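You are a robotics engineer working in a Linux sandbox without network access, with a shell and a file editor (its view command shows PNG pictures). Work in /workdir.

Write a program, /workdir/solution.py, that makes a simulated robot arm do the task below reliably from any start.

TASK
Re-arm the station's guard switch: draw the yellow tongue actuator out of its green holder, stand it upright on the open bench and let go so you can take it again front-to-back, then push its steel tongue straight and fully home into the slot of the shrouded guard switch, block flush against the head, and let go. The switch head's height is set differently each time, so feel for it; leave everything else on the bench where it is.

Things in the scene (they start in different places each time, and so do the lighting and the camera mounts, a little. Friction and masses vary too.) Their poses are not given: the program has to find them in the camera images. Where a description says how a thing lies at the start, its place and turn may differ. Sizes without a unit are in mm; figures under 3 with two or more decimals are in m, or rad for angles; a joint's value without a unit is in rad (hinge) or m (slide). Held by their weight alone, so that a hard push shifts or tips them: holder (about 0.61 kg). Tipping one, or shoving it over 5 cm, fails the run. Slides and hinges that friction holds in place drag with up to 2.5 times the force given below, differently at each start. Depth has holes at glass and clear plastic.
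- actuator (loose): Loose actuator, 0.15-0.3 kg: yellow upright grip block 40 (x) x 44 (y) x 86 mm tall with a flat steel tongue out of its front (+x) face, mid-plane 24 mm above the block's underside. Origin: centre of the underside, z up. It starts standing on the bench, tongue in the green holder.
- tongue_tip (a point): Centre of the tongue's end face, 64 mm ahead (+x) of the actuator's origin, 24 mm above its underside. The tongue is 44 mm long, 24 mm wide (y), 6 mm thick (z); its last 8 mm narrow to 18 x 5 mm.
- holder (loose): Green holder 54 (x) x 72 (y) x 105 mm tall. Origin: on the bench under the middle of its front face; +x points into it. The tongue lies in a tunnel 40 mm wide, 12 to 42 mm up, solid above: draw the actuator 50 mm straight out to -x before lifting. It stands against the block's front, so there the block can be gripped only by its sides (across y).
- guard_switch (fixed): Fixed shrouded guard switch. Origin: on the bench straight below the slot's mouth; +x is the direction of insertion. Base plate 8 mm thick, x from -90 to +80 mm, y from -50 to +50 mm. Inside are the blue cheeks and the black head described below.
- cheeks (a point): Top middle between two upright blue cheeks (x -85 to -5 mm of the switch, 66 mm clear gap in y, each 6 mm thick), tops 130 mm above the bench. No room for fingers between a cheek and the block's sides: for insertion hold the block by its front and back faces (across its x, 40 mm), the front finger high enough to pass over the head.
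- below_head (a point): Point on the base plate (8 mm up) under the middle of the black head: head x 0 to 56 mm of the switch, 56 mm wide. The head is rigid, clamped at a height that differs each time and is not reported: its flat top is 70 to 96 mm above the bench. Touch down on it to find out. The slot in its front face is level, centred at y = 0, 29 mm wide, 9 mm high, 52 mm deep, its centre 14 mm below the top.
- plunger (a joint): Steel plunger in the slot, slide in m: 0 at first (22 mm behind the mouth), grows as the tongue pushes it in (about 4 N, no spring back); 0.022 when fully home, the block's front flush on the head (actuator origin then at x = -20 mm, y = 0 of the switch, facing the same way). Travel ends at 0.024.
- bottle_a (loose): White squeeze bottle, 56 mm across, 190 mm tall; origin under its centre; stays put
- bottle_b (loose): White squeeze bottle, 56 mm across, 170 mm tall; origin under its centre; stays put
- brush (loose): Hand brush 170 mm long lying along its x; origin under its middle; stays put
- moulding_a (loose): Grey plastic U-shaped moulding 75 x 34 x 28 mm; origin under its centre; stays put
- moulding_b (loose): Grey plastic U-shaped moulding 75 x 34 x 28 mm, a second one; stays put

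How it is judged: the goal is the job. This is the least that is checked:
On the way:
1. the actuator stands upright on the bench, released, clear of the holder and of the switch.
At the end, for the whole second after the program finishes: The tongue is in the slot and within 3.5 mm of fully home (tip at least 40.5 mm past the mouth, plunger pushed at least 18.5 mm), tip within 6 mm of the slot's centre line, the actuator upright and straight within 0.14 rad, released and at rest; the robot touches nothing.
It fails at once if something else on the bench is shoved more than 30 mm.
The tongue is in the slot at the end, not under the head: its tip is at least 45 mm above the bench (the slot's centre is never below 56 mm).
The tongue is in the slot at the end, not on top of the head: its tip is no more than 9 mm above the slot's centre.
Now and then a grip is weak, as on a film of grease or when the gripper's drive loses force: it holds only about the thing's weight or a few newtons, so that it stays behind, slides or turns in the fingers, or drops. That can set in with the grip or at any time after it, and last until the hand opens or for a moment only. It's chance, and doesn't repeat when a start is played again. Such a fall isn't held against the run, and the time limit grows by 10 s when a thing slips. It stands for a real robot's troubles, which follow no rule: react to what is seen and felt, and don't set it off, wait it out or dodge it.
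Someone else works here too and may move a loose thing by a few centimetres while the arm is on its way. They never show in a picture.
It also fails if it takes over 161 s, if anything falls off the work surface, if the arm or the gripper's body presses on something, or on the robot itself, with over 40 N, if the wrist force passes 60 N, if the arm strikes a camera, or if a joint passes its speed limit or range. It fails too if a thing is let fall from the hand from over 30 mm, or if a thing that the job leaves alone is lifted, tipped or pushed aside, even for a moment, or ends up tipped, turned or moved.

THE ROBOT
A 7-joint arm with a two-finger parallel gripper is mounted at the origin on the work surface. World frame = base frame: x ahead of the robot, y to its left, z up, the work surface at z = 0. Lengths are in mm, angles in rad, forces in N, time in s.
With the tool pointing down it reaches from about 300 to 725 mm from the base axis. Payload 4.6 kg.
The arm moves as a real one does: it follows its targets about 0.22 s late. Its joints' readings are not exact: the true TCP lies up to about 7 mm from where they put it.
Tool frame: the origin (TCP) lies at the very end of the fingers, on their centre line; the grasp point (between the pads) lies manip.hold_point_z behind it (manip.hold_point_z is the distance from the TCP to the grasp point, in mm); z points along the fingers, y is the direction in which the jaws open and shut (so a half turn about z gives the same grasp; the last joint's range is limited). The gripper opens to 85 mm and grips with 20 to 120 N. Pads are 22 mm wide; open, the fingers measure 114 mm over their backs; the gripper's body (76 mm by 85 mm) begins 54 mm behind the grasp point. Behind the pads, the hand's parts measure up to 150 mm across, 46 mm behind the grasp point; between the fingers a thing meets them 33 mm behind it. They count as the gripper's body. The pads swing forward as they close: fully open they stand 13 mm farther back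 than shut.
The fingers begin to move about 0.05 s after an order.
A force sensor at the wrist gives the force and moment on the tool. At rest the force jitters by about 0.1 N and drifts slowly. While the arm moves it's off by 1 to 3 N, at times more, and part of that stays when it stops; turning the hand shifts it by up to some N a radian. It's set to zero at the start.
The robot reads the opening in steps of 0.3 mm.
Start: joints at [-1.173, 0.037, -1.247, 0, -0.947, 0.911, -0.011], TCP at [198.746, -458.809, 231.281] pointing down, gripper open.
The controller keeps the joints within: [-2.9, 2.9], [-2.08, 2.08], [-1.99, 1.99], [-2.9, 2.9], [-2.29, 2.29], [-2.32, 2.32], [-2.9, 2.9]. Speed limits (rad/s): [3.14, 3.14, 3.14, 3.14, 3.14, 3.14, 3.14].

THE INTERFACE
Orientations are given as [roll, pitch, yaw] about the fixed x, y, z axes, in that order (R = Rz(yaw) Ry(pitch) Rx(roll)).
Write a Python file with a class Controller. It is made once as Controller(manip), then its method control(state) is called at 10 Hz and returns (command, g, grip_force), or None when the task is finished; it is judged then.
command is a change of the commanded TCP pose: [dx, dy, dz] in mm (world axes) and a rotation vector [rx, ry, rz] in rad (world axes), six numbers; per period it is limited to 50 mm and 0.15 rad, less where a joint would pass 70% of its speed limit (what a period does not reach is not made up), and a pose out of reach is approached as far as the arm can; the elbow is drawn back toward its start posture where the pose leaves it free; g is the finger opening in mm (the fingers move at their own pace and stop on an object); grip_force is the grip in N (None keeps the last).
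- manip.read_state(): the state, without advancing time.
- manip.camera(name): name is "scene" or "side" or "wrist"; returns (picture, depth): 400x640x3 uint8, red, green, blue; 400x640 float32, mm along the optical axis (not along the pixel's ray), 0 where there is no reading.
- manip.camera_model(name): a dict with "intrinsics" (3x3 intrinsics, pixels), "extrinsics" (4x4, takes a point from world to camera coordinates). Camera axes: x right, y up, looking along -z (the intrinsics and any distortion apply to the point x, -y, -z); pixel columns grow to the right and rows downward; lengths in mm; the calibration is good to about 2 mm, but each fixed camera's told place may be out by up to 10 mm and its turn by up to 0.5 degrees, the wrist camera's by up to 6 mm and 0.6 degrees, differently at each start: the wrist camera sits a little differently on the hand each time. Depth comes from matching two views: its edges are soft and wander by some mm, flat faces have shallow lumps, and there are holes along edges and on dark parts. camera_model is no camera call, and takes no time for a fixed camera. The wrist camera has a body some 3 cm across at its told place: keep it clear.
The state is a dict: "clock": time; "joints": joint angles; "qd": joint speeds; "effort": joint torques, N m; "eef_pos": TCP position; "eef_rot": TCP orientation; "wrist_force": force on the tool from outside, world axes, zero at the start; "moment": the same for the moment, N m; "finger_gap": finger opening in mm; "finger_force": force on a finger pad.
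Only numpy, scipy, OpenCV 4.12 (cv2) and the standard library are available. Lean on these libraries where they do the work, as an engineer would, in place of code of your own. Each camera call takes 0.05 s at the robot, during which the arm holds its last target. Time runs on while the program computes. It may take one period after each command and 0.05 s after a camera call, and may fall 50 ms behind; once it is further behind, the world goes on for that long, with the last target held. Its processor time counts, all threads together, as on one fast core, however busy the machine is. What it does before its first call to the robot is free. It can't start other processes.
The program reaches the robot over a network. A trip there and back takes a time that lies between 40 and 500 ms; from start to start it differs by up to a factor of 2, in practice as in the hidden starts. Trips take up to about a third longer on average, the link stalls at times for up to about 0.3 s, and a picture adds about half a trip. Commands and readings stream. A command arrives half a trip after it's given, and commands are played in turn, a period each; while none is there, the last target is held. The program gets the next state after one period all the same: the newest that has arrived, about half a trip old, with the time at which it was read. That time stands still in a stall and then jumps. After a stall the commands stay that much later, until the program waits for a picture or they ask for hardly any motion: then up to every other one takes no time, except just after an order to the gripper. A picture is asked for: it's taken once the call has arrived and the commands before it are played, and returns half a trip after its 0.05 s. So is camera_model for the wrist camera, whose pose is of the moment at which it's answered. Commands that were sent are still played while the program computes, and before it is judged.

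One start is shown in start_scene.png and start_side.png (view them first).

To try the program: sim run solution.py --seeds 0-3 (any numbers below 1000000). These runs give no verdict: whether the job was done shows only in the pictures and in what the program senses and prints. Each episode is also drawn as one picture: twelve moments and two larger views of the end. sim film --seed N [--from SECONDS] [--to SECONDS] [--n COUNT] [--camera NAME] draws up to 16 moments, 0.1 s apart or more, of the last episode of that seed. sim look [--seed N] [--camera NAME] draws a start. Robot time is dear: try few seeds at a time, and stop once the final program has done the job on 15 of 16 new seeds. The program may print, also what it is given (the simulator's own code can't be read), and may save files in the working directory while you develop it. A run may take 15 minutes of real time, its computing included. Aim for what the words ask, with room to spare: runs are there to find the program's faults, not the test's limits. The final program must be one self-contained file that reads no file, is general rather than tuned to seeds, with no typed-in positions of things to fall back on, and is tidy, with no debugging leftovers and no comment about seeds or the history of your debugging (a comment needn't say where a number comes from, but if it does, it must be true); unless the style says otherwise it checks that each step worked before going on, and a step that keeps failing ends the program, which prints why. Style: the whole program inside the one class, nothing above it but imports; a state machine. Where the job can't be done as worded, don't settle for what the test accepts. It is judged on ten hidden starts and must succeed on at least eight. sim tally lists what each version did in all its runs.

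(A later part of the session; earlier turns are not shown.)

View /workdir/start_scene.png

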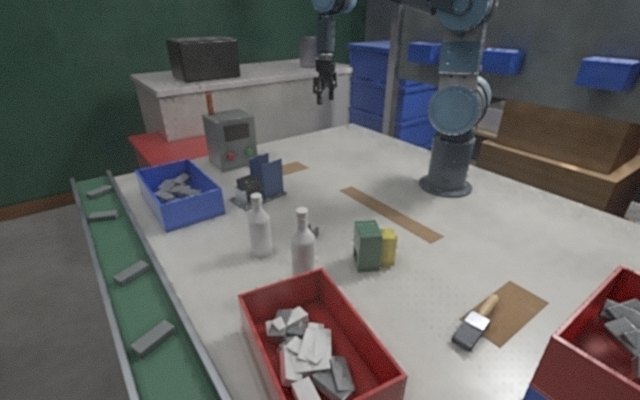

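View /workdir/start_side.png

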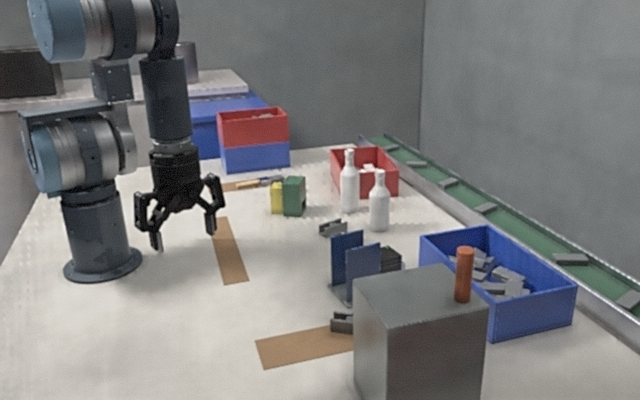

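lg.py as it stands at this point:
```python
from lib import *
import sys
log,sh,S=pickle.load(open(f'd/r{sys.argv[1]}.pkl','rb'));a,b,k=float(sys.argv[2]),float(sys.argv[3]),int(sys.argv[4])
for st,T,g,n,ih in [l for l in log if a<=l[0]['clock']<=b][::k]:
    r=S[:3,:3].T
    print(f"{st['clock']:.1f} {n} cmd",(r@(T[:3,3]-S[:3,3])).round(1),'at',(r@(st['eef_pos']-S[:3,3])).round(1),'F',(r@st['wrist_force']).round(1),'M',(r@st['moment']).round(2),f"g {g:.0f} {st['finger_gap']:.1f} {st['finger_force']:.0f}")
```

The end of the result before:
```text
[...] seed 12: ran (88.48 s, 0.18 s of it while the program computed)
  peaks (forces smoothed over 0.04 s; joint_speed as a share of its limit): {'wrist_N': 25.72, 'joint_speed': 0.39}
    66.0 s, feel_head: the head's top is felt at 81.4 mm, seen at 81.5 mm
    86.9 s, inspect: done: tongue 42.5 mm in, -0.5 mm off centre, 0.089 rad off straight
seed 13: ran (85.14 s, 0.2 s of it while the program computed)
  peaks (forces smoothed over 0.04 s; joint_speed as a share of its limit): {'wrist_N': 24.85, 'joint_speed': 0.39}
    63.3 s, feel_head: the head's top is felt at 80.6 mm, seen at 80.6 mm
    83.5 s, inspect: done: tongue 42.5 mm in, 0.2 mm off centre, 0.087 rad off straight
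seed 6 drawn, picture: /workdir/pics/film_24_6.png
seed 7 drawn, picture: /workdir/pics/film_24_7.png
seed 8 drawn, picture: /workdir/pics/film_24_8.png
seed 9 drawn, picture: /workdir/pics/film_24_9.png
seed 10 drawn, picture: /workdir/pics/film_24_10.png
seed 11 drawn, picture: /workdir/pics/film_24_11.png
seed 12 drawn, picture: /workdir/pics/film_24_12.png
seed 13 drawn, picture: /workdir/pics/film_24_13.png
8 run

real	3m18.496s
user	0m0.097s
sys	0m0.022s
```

```bash
cd /workdir; cat > fault.txt <<'E'

Dev = Controller
class Controller(Dev):
    fired=False; n=0; k=0
    def control(s,st):
        r=Dev.control(s,st)
        if r is None: return r
        name=s.state.__name__
        when={'draw':('draw',3),'carry':('stand',0),'shroud':('enter',4)}.get(FAULT)
        if when and name==when[0] and not s.fired:
            s.n+=1
            if s.n>when[1]: s.fired=True; s.k=12 if FAULT=='draw' else 6; print('FAULT',st['clock'])
        if s.k>0: s.k-=1; return r[0],50.,r[2]
        return r
    def present(s):
        if FAULT=='bias' and not s.fired: s.fired=True; s.switch=s.switch@s.pose(y=3.5)
        return (yield from Dev.present(s))
    def push_home(s):
        if FAULT=='short' and not s.fired:
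            s.fired=True; yield from s.probe(s.switch[:3,0],22,15.,lead=4.4); yield from s.settle(); return s.release
        return (yield from Dev.push_home(s))
    def grip_ends(s):
        if FAULT in('back','side') and not s.fired:
            s.fired=True; s.opening=0.
            B=s.actuator@s.pose(yaw=np.pi if FAULT=='back' else np.pi/2); h=s.hand(0,-np.pi if FAULT=='back' else -np.pi/2)
            for x,z,v in((-48,125,150),(-48,68,100),(25,68,50),(25,150,150)): yield from s.move(B@s.pose(x,0,z)@h,v)
            s.opening=s.AJAR; yield from s.wait(5)
            return s.inspect
        return (yield from Dev.grip_ends(s))
E
cat > ft.sh <<'E'
#!/bin/bash
(cat solution.py wrap.txt; echo "FAULT='$1'"; cat fault.txt) > f_$1.py
sim run f_$1.py --seeds $2 > o_$1.txt
f=$(grep pkl o_$1.txt | tail -1); [ -n "$f" ] && mv $f d/r$2.pkl
echo "=== $1"; grep -v -e survey -e locate_sw -e printed -e pkl o_$1.txt | sed 's/array//; s/  */ /g'
E
chmod +x ft.sh; ./ft.sh draw 20; ./ft.sh back 21; ./ft.sh side 22; ./ft.sh bias 23; ./ft.sh short 24; ./ft.sh shroud 25
```

```text
=== draw
seed 20: ran (101.46 s, 0.24 s of it while the program computed)
 peaks (forces smoothed over 0.04 s; joint_speed as a share of its limit): {'wrist_N': 25.36, 'joint_speed': 0.42}
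 # 15.6 end inspect F3 (([ 455.7, -366. , 0.3, 0. , 0. , -21.7]), np.float64(-38.8))
 # 22.3 end grip_sides F14 ('inhand', ([ 0., 0., 56., 180., 0., 0.]), 42.7, 86)
 FAULT 22.5583
 23.9 s, draw: the grip has lost its force; trying again
 # 23.9 end draw F3 ('inhand', ([ 0., 0., 56., 180., 0., 0.]), 49.9, 0)
 24.5 s, recover: the actuator slipped out of the hand; trying again
 # 24.5 end recover F3 
 # 29.7 end recover F3 
 # 30.6 end inspect F3 (([ 454.6, -363.8, 0.2, 0. , 0. , -22.8]), np.float64(-37.5))
 # 37.0 end grip_sides F13 ('inhand', ([ 0., 0., 56., 180., 0., 0.]), 43.0, 75)
 # 40.1 end draw F53 ('inhand', ([ 0.4, 0. , 57.7, 180. , 0.2, 0. ]), 42.7, 81)
 # 44.9 end carry F6 ('inhand', ([ 0.4, 0. , 57.7, 180. , 0.2, 0. ]), 42.7, 81)
 # 52.8 end stand F27 
 # 55.1 end inspect F5 (([295.6, 183.4, 0.2, 0. , 0. , 19.6]), inf)
 # 63.0 end grip_ends F20 ('inhand', ([ -0., 0., 48., 180., 0., 90.]), 39.2, 82)
 # 68.3 end present F8 ('inhand', ([ 0.5, 0. , 48.4, 179.8, 0. , 90. ]), 39.2, 82)
 77.3 s, feel_head: the head's top is felt at 91.6 mm, seen at 91.1 mm
 # 77.3 end feel_head F11 ('inhand', ([ 0.4, 0. , 48.5, 179.8, 0. , 90. ]), 39.2, 83)
 # 84.2 end enter F8 ('inhand', ([ 0.8, 0. , 48.5, -179.8, 0. , 90. ]), 39.2, 83)
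 # 93.6 end push_home F18 ('inhand', ([ 0.8, 0. , 48.5, -179.8, 0. , 90. ]), 39.2, 82)
 # 98.0 end release F27 
 99.8 s, inspect: done: tongue 42.3 mm in, 0.1 mm off centre, 0.087 rad off straight
 # 99.8 end inspect F7 (([452.1, 240.6, 50. , 0.1, -5. , 19.7]), inf)
seed 20 drawn, picture: /workdir/pics/film_25_20.png
1 run
=== back
seed 21: ran (96.01 s, 0.18 s of it while the program computed)
 peaks (forces smoothed over 0.04 s; joint_speed as a share of its limit): {'wrist_N': 25.66, 'joint_speed': 0.47}
 # 15.5 end inspect F2 (([439.7, 268.4, -0. , 0. , 0. , -18.1]), np.float64(-39.3))
 # 23.2 end grip_sides F16 ('inhand', ([ -0., -0., 56., 180., 0., 0.]), 42.7, 87)
 # 26.4 end draw F3 ('inhand', ([ 1.5, 0. , 56.6, 180. , 0.1, 0. ]), 42.7, 87)
 # 31.2 end carry F3 ('inhand', ([ 1.5, 0. , 56.6, 180. , 0.1, 0. ]), 42.5, 87)
 # 38.7 end stand F18 
 # 41.0 end inspect F1 (([ 257.3, -231.8, -0.1, 0. , 0. , -14.7]), inf)
 # 45.4 end grip_ends F2 
 # 47.7 end inspect F1 (([ 202.9, -217.3, -0. , 0. , 0. , -14.7]), inf)
 # 55.8 end grip_ends F19 ('inhand', ([ -0., 0., 48., 180., 0., -90.]), 39.0, 84)
 # 62.2 end present F4 ('inhand', ([ 0.3, 0. , 48.6, 179.9, 0. , -90. ]), 39.0, 84)
 71.9 s, feel_head: the head's top is felt at 88.4 mm, seen at 88.1 mm
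 # 71.9 end feel_head F9 ('inhand', ([ 0.1, 0. , 48.6, -179.9, 0. , -90. ]), 39.0, 84)
 # 78.8 end enter F3 ('inhand', ([ 0. , 0. , 48.6, -179.9, 0. , -90. ]), 39.0, 84)
 # 88.2 end push_home F16 ('inhand', ([ 0. , 0. , 48.6, -179.9, 0. , -90. ]), 39.0, 85)
 # 92.6 end release F25 
 94.4 s, inspect: done: tongue 42.2 mm in, -2.0 mm off centre, 0.091 rad off straight
 # 94.4 end inspect F2 (([ 430.5, -227.9, 46.9, 0.2, -5. , -16.2]), inf)
seed 21 drawn, picture: /workdir/pics/film_26_21.png
1 run
=== side
seed 22: ran (93.95 s, 0.13 s of it while the program computed)
 peaks (forces smoothed over 0.04 s; joint_speed as a share of its limit): {'wrist_N': 28.58, 'joint_speed': 0.5}
 # 15.5 end inspect F2 (([ 558. , -160.3, -0.2, 0. , 0. , 32.4]), np.float64(-40.0))
 # 23.2 end grip_sides F15 ('inhand', ([ 0., 0., 56., 180., 0., 0.]), 42.7, 86)
 # 26.3 end draw F3 ('inhand', ([ 1.7, 0. , 56.9, 180. , 0.4, 0. ]), 42.7, 86)
 # 30.2 end carry F4 ('inhand', ([ 1.7, 0. , 56.9, 180. , 0.4, 0. ]), 42.7, 87)
 # 38.4 end stand F15 
 # 40.2 end inspect F2 (([425. , 153.6, -0.2, 0. , 0. , 15.2]), inf)
 # 44.6 end grip_ends F3 
 # 45.9 end inspect F2 (([409.1, 209.3, -0.3, 0. , 0. , 15.7]), inf)
 # 54.0 end grip_ends F17 ('inhand', ([ 0., 0., 48., 180., 0., 90.]), 39.0, 84)
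 # 59.8 end present F4 ('inhand', ([ -1.1, 0. , 48.6, -179.9, 0. , 90. ]), 39.0, 84)
 69.3 s, feel_head: the head's top is felt at 90.5 mm, seen at 90.6 mm
 # 69.3 end feel_head F10 ('inhand', ([ -1.1, 0. , 48.6, -179.9, 0. , 90. ]), 39.0, 84)
 # 76.4 end enter F4 ('inhand', ([ -1.2, 0. , 48.6, -180. , 0. , 90. ]), 39.0, 84)
 # 86.0 end push_home F16 ('inhand', ([ -1.2, 0. , 48.6, -180. , 0. , 90. ]), 39.0, 86)
 # 90.4 end release F27 
 92.3 s, inspect: done: tongue 42.3 mm in, 0.4 mm off centre, 0.086 rad off straight
 # 92.3 end inspect F3 (([606.1, 199.7, 49.1, -0.2, -4.9, 14.9]), inf)
seed 22 drawn, picture: /workdir/pics/film_27_22.png
1 run
=== bias
seed 23: ran (92.63 s, 0.22 s of it while the program computed)
 peaks (forces smoothed over 0.04 s; joint_speed as a share of its limit): {'wrist_N': 22.46, 'joint_speed': 0.47}
 # 13.7 end inspect F6 (([523.1, 210.2, 0.1, 0. , 0. , -24.3]), np.float64(-39.7))
 # 21.2 end grip_sides F16 ('inhand', ([ 0., 0., 56., 180., 0., 0.]), 42.7, 86)
 # 24.0 end draw F4 ('inhand', ([ 1.8, 0. , 56.6, 180. , 0.1, 0. ]), 42.7, 86)
 # 28.8 end carry F4 ('inhand', ([ 1.8, 0. , 56.6, 180. , 0.1, 0. ]), 42.7, 87)
 # 35.7 end stand F21 
 # 37.8 end inspect F4 (([ 274. , -214.1, 0.1, 0. , 0. , -11.1]), inf)
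 # 45.4 end grip_ends F17 ('inhand', ([ 0., -0., 48., -180., 0., -90.]), 39.2, 84)
 # 51.5 end present F4 ('inhand', ([ 0.2, 0. , 48.5, 180. , 0. , -90. ]), 39.2, 84)
 60.3 s, feel_head: the head's top is felt at 80.5 mm, seen at 80.2 mm
 # 60.3 end feel_head F9 ('inhand', ([ 0.3, 0. , 48.4, 179.9, 0. , -90. ]), 39.2, 84)
 66.2 s, enter: the tongue caught at the slot's mouth
 71.0 s, enter: the tongue caught at the slot's mouth
 # 77.1 end enter F14 ('inhand', ([ 0.1, 0. , 48.5, -179.9, 0. , -90. ]), 39.2, 84)
 # 85.4 end push_home F15 ('inhand', ([ 0.1, 0. , 48.5, -179.9, 0. , -90. ]), 39.2, 85)
 # 89.7 end release F22 
 91.1 s, inspect: done: tongue 41.7 mm in, -2.1 mm off centre, 0.086 rad off straight
 # 91.1 end inspect F3 (([ 450. , -176.4, 39. , -0.1, -4.9, -11. ]), inf)
seed 23 drawn, picture: /workdir/pics/film_28_23.png
1 run
=== short
seed 24: ran (105.69 s, 0.07 s of it while the program computed)
 peaks (forces smoothed over 0.04 s; joint_speed as a share of its limit): {'wrist_N': 25.9, 'joint_speed': 0.4}
 # 19.0 end inspect F3 (([ 422.6, -182.4, -0.1, 0. , 0. , 15.3]), np.float64(-40.5))
 # 26.5 end grip_sides F17 ('inhand', ([ -0., 0., 56., 180., 0., 0.]), 42.7, 87)
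 # 29.6 end draw F4 ('inhand', ([ 1.3, 0. , 56.9, 180. , -0.1, 0. ]), 42.7, 87)
 # 33.9 end carry F4 ('inhand', ([ 1.3, 0. , 56.9, 180. , -0.1, 0. ]), 42.7, 87)
 # 42.2 end stand F17 
 # 44.0 end inspect F1 (([364.3, 219.4, -0.2, 0. , 0. , -15.3]), inf)
 # 51.9 end grip_ends F17 ('inhand', ([ 0., 0., 48., 180., 0., 90.]), 39.0, 84)
 # 56.8 end present F4 ('inhand', ([ 0.5, 0. , 48.5, 180. , 0. , 90. ]), 39.0, 84)
 65.5 s, feel_head: the head's top is felt at 85.9 mm, seen at 85.5 mm
 # 65.5 end feel_head F10 ('inhand', ([ 0.5, 0. , 48.6, 180. , 0. , 90. ]), 39.0, 85)
 # 72.3 end enter F4 ('inhand', ([ 0.6, 0. , 48.5, -180. , 0. , 90. ]), 39.0, 85)
 # 79.8 end push_home F5 ('inhand', ([ 0.6, 0. , 48.5, -180. , 0. , 90. ]), 39.0, 85)
 # 84.2 end release F5 
 86.0 s, inspect: not home: tongue 38.0 mm in, -0.8 mm off centre, 0.105 rad off straight; trying again
 # 86.0 end inspect F3 (([539.9, 169.2, 43.5, -0.1, -6. , -16. ]), inf)
 # 93.5 end grip_ends F22 ('inhand', ([ 0.4, 0. , 52.2, 179.9, 0. , 90. ]), 40.0, 78)
 96.1 s, push_home: the tongue jammed 3.0 mm short of home; trying again
 # 96.1 end push_home F25 ('inhand', ([ 0.4, 0. , 52.2, 179.9, 0. , 90. ]), 39.0, 86)
 # 98.0 end recover F20 ('inhand', ([ 0.4, 0. , 53.3, 179.9, 0. , 90. ]), 39.0, 83)
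 # 102.3 end release F12 
 104.1 s, inspect: done: tongue 42.1 mm in, -0.2 mm off centre, 0.095 rad off straight
 # 104.1 end inspect F3 (([544. , 169.1, 44.3, 0.1, -5.4, -16.4]), inf)
seed 24 drawn, picture: /workdir/pics/film_29_24.png
1 run
=== shroud
seed 25: ran (101.79 s, 0.26 s of it while the program computed)
 peaks (forces smoothed over 0.04 s; joint_speed as a share of its limit): {'wrist_N': 18.08, 'joint_speed': 0.47}
 # 14.6 end inspect F2 (([587. , 196.9, -0.1, 0. , 0. , -20.8]), np.float64(-39.7))
 # 21.8 end grip_sides F14 ('inhand', ([ -0., 0., 56., 180., 0., 0.]), 42.7, 83)
 # 24.8 end draw F5 ('inhand', ([ 0.9, 0. , 56.8, 180. , -0. , 0. ]), 42.7, 86)
 # 29.7 end carry F3 ('inhand', ([ 0.9, 0. , 56.8, 180. , -0. , 0. ]), 42.7, 87)
 # 37.5 end stand F13 
 # 39.0 end inspect F1 (([ 332. , -204.6, -0.2, 0. , 0. , 13.1]), inf)
 # 46.6 end grip_ends F19 ('inhand', ([ 0., 0., 48., -180., 0., -90.]), 39.0, 84)
 51.3 s, present: the actuator moved in the fingers by 3.8 mm and 0.00 rad; trying again
 # 51.3 end present F3 ('inhand', ([ 0.2, 0. , 51.8, -179.9, 0. , -90. ]), 39.0, 85)
 # 52.5 end recover F2 ('inhand', ([ 0.3, 0. , 51.8, 180. , 0. , -90. ]), 39.0, 85)
 # 60.0 end stand F13 
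 # 61.4 end inspect F2 (([ 463.4, -177.9, 7.9, 0. , 0. , 11.8]), inf)
 # 66.4 end grip_ends F14 ('inhand', ([ 0., 0., 56., 180., 0., -90.]), 38.7, 85)
 # 69.3 end present F3 ('inhand', ([ -0.4, 0. , 56.6, 179.8, 0. , -90. ]), 38.7, 85)
 77.7 s, feel_head: the head's top is felt at 83.9 mm, seen at 84.1 mm
 # 77.7 end feel_head F9 ('inhand', ([ -0.4, 0. , 56.6, 179.9, 0. , -90. ]), 38.7, 86)
 FAULT 78.075
 79.8 s, enter: the actuator is not in the hand; trying again
 # 79.8 end enter F2 
 # 84.6 end recover F1 
 88.2 s, inspect: the actuator is not upright; trying again
 # 88.2 end inspect F1 (([ 403.8, -192. , 20.1, 113.6, -89.6, -112.6]), inf)
 # 95.3 end grip_fallen F18 ('inhand', ([ 61.3, 0. , 10.3, 180. , 75. , 0. ]), 42.5, 77)
 95.3 s, turn_upright: the hand has no room to turn the actuator upright; trying again
 # 95.3 end turn_upright F0 ('inhand', ([ 61.3, 0. , 10.3, 180. , 75. , 0. ]), 42.5, 77)
 # 96.2 end recover F3 ('inhand', ([ 59.3, 0. , 11.7, 180. , 74.4, 0. ]), 42.5, 86)
 # 96.9 end stand F2 ('inhand', ([ 58.9, 0. , 11.4, 180. , 74.5, 0. ]), 42.5, 86)
 96.9 s, turn_upright: the hand has no room to turn the actuator upright; trying again
 # 96.9 end turn_upright F0 ('inhand', ([ 58.9, 0. , 11.4, 180. , 74.5, 0. ]), 42.5, 86)
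 # 97.8 end recover F2 ('inhand', ([ 59.2, 0. , 11.6, 180. , 74.5, 0. ]), 42.5, 86)
 # 98.5 end stand F2 ('inhand', ([ 58.9, 0. , 11.5, 180. , 74.5, 0. ]), 42.5, 86)
 98.5 s, turn_upright: the hand has no room to turn the actuator upright; trying again
 # 98.5 end turn_upright F0 ('inhand', ([ 58.9, 0. , 11.5, 180. , 74.5, 0. ]), 42.5, 86)
 # 99.5 end recover F3 ('inhand', ([ 58.8, 0. , 11.4, 180. , 74.6, 0. ]), 42.5, 86)
 # 100.2 end stand F2 ('inhand', ([ 58.8, 0. , 11.5, 180. , 74.4, 0. ]), 42.5, 86)
 100.2 s, turn_upright: the hand has no room to turn the actuator upright; this step keeps failing, so I stop
 # 100.2 end turn_upright F0 ('inhand', ([ 58.8, 0. , 11.5, 180. , 74.4, 0. ]), 42.5, 86)
seed 25 drawn, picture: /workdir/pics/film_30_25.png
1 run
```

```bash
cd /workdir; python3 lg.py 20 36.2 37.8 1; echo; python3 lg.py 24 92.5 99.5 2; echo; python3 lg.py 25 77.7 81 2; sim film --seed 25 --from 78 --to 82 --n 12 --camera wrist; cp $(ls -t pics/*.png | head -1) m1.png
```

View /workdir/m1.png

```text
36.2 grip_sides cmd [-222.9 -569.    58.2] at [-222.8 -569.    60.2] F [-3.4  0.8  9.5] M [ 0.29  0.27 -0.02] g 0 43.8 20
36.3 grip_sides cmd [-222.9 -569.    58.2] at [-222.8 -569.    60.2] F [-3.6  1.4 12.5] M [ 0.31  0.36 -0.02] g 0 43.8 20
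36.4 grip_sides cmd [-222.9 -569.    58.2] at [-222.8 -569.    60.2] F [-2.3 -1.6  1.9] M [-0.15  0.09 -0.03] g 0 43.8 21
36.5 grip_sides cmd [-222.9 -569.    58.2] at [-222.8 -569.    60.1] F [-2.5 -0.8 -0.3] M [-0.07  0.09 -0.01] g 0 43.8 14
36.6 grip_sides cmd [-222.9 -569.    58.2] at [-222.8 -569.    60.1] F [-2.4 -0.7 -0.6] M [-0.06  0.08 -0.01] g 0 43.8 11
36.7 grip_sides cmd [-222.9 -569.    58.2] at [-222.8 -569.    60.2] F [-2.6 -0.9 -1.1] M [-0.06  0.03 -0.01] g 0 43.8 11
36.8 grip_sides cmd [-222.9 -569.    58.2] at [-222.9 -568.8   60.7] F [-2.4 -0.9 -0.9] M [-0.06  0.06 -0.02] g 0 43.8 10
36.9 grip_sides cmd [-222.9 -569.    58.2] at [-222.9 -568.8   61.2] F [-2.3 -0.5 -0.8] M [-0.01  0.04 -0.02] g 0 43.8 10
37.0 draw cmd [-223.4 -568.5   58.2] at [-222.8 -568.8   61.6] F [-0.6 11.  52. ] M [ 1.4   0.12 -0.03] g 0 43.0 75
37.1 draw cmd [-224.8 -567.2   58.2] at [-222.8 -569.    62. ] F [-2.6 -0.3 -2.2] M [ 0.02  0.03 -0.02] g 0 42.7 81
37.2 draw cmd [-227.1 -565.1   58.2] at [-222.8 -568.9   62. ] F [-2.4 -0.5 -2. ] M [ 0.    0.02 -0.01] g 0 42.7 81
37.3 draw cmd [-230.2 -562.2   58.2] at [-222.8 -568.9   62. ] F [-2.6 -0.6 -1.9] M [ 0.01  0.03 -0.02] g 0 42.7 81
37.4 draw cmd [-233.8 -558.8   58.2] at [-222.8 -568.9   62. ] F [-2.6 -0.5 -1.9] M [-0.02  0.02 -0.03] g 0 42.7 81
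37.5 draw cmd [-237.9 -554.9   58.2] at [-222.8 -568.8   62. ] F [-2.5 -0.6 -1.9] M [-0.    0.04 -0.02] g 0 42.7 81
37.6 draw cmd [-242.2 -550.9   58.2] at [-222.9 -568.8   62. ] F [-2.6 -0.5 -2.1] M [-0.01  0.03 -0.02] g 0 42.7 81
37.7 draw cmd [-246.5 -546.9   58.2] at [-222.9 -568.7   62.1] F [-2.3 -0.7 -1.6] M [ 0.    0.02 -0.01] g 0 42.7 81

92.6 grip_ends cmd [-26.7  -0.5  96.8] at [-27.2  -0.4 100.2] F [-5.5 -4.4 14.2] M [-0.85  1.34 -0.08] g 0 40.0 77
92.8 grip_ends cmd [-26.7  -0.5  97.7] at [-27.2  -0.4 100.2] F [-5.5 -4.4 14.1] M [-0.85  1.34 -0.08] g 0 40.0 77
93.0 grip_ends cmd [-26.7  -0.5  98.8] at [-27.2  -0.4 100.2] F [-5.6 -4.5 14. ] M [-0.84  1.34 -0.09] g 0 40.0 77
93.2 grip_ends cmd [-26.7  -0.5  99.7] at [-27.2  -0.4 100.2] F [-5.7 -4.5 13.9] M [-0.83  1.34 -0.07] g 0 40.0 77
93.4 grip_ends cmd [-26.7  -0.5 100. ] at [-27.2  -0.4 100.3] F [-3.4 -4.  10. ] M [-0.76  1.   -0.07] g 0 40.0 77
93.6 push_home cmd [-26.7  -0.5 100. ] at [-27.2  -0.4 100.5] F [-0.7 -1.4 -1. ] M [-0.18  0.67  0.05] g 0 40.0 78
93.8 push_home cmd [-26.7  -0.5 100. ] at [-27.1  -0.6 101.5] F [  3.    1.5 -14.4] M [0.5  0.62 0.21] g 0 39.8 79
94.0 push_home cmd [-26.7  -0.5 100. ] at [-26.8  -0.7 102.8] F [  6.3   2.1 -21.2] M [0.48 0.23 0.22] g 0 39.5 80
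94.2 push_home cmd [-25.9  -0.5 100. ] at [-26.7  -0.8 103.7] F [  6.8   1.  -22.3] M [0.27 0.14 0.14] g 0 39.2 81
94.4 push_home cmd [-24.5  -0.5 100. ] at [-26.7  -0.8 103.7] F [  7.8   0.3 -23.1] M [ 0.15 -0.    0.11] g 0 39.2 81
94.6 push_home cmd [-23.   -0.5 100. ] at [-26.7  -0.8 103.7] F [  8.    0.2 -23.1] M [0.14 0.01 0.11] g 0 39.2 81
94.8 push_home cmd [-22.3  -0.5 100. ] at [-26.7  -0.8 103.8] F [  7.3   0.7 -23.6] M [0.16 0.12 0.12] g 0 39.2 81
95.0 push_home cmd [-22.   -0.5 100. ] at [-26.4  -0.7 104.5] F [  1.   -0.7 -16.4] M [-0.06  1.05  0.06] g 0 39.0 83
95.2 push_home cmd [-21.1  -0.5 100. ] at [-25.5  -0.7 104.4] F [-5.3 -0.5 -9.3] M [0.01 2.06 0.07] g 0 39.0 85
95.4 push_home cmd [-19.9  -0.5 100. ] at [-24.3  -0.6 104.5] F [-5.5 -1.4 -8.8] M [-0.22  2.11  0.01] g 0 39.0 86
95.6 push_home cmd [-19.1  -0.5 100. ] at [-23.6  -0.6 104.5] F [-5.6 -1.5 -8.6] M [-0.2   2.1   0.01] g 0 39.0 86
95.8 push_home cmd [-18.7  -0.5 100. ] at [-23.2  -0.6 104.5] F [-5.7 -1.4 -8.8] M [-0.21  2.11  0.02] g 0 39.0 86
96.0 push_home cmd [-22.9  -0.5 100. ] at [-22.9  -0.6 104.5] F [-10.1  -1.   -4.7] M [-0.19  3.02 -0.03] g 0 39.0 86
96.2 recover cmd [-22.9  -0.5 100. ] at [-22.7  -0.6 104.5] F [-15.5  -1.1  -0.2] M [-0.18  4.17 -0.08] g 0 39.0 86
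96.4 recover cmd [-22.9  -0.5 100. ] at [-22.5  -0.6 104.5] F [-18.5  -1.1   1.6] M [-0.18  4.91 -0.14] g 0 39.0 86
96.6 recover cmd [-22.9  -0.5 100. ] at [-22.5  -0.6 104.4] F [-19.5  -1.1   1.6] M [-0.19  5.14 -0.14] g 0 39.0 86
96.8 recover cmd [-22.9  -0.5 100. ] at [-22.8  -0.4 104.6] F [ -5.7  -2.7 -10.7] M [-0.49  2.45 -0.11] g 0 39.0 84
97.0 recover cmd [-22.9  -0.5 100. ] at [-22.9  -0.4 104.6] F [ -2.2  -1.6 -13.2] M [-0.29  1.84 -0.05] g 0 39.0 83
97.2 release cmd [-22.9  -0.5  99.8] at [-23.   -0.4 104.5] F [ -2.6  -1.1 -11.9] M [-0.25  1.86 -0.06] g 0 39.0 83
98.2 release cmd [-22.9  -0.5  99.1] at [-23.   -0.4 104.5] F [ -2.6  -1.4 -11.9] M [-0.29  1.88 -0.09] g 0 39.0 83
98.4 release cmd [-22.9  -0.5  99. ] at [-23.   -0.4 104.5] F [ -2.7  -1.4 -11.8] M [-0.29  1.87 -0.08] g 40 39.0 83
98.6 release cmd [-22.9  -0.5  99. ] at [-23.   -0.4 104.5] F [ -2.6  -1.3 -11.5] M [-0.29  1.88 -0.09] g 42 39.0 83
98.8 release cmd [-22.9  -0.5  99. ] at [-23.   -0.4 104.4] F [-4.4 -1.6 -7.5] M [-0.32  2.05 -0.08] g 44 39.0 85
99.0 release cmd [-22.9  -0.5  99. ] at [-22.6  -0.2 104.4] F [-0.7 -0.6 -3.7] M [-0.14  1.02  0.  ] g 46 40.0 35
99.2 release cmd [-22.9  -0.5  99. ] at [-21.6   0.  104.5] F [ 2.1 -0.3 -0.2] M [0.01 0.05 0.07] g 48 41.9 0
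99.4 release cmd [-22.9  -0.5  99. ] at [-22.2  -0.2 103.9] F [ 2.2 -0.  -0.5] M [0.03 0.04 0.08] g 49 43.8 0

77.8 enter cmd [-68.9  -0.6 119.7] at [-68.9  -0.6 126.5] F [ 0.3  0.1 -2.3] M [-0.    0.03 -0.  ] g 0 38.7 86
78.0 enter cmd [-69.   -0.6 112.6] at [-68.9  -0.6 126.5] F [ 0.3 -0.  -2.4] M [0.01 0.03 0.01] g 0 38.7 86
78.2 enter cmd [-69.   -0.6 105.5] at [-68.9  -0.6 126.5] F [ 0.4  0.  -2.3] M [-0.    0.03  0.  ] g 0 38.7 86
78.4 enter cmd [-69.   -0.6 102.5] at [-69.2  -0.4 125.3] F [ 0.9  0.  -2.2] M [-0.01  0.04 -0.  ] g 0 38.7 86
78.6 enter cmd [-69.   -0.6 102.5] at [-69.   -0.5 120.4] F [0.3 0.  0.4] M [0.   0.   0.01] g 0 44.6 0
78.8 enter cmd [-69.   -0.6 102.5] at [-69.   -0.6 113. ] F [0.4 0.1 0. ] M [ 0.01  0.01 -0.01] g 0 49.9 0
79.0 enter cmd [-69.   -0.6 102.5] at [-69.   -0.5 108.1] F [ 0.1 -0.1  0.2] M [ 0.01  0.   -0.  ] g 0 49.9 0
79.2 recover cmd [-69.   -0.6 102.6] at [-69.   -0.6 106.7] F [ 0.1  0.2 -0. ] M [0.02 0.02 0.01] g 0 43.0 0
80.0 recover cmd [-69.   -0.6 102.6] at [-69.   -0.6 106.4] F [ 0.  0. -0.] M [0.02 0.01 0.  ] g 6 0.0 0
80.2 recover cmd [-69.   -0.6 102.6] at [-69.   -0.6 106.4] F [ 0.3  0.  -0. ] M [ 0.01 -0.    0.01] g 12 0.0 0
80.4 recover cmd [-69.   -0.6 102.6] at [-69.   -0.6 106.4] F [ 0.2  0.1 -0. ] M [ 0.01  0.01 -0.01] g 18 2.9 0
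80.6 recover cmd [-69.   -0.6 102.6] at [-69.   -0.6 106.4] F [0.1 0.1 0.1] M [0.01 0.   0.  ] g 68 8.8 0
80.8 recover cmd [-69.   -0.6 102.6] at [-68.9  -0.6 106.3] F [0.4 0.1 0.1] M [0.01 0.01 0.  ] g 68 15.0 0
picture: /workdir/pics/part_0_25.png
```

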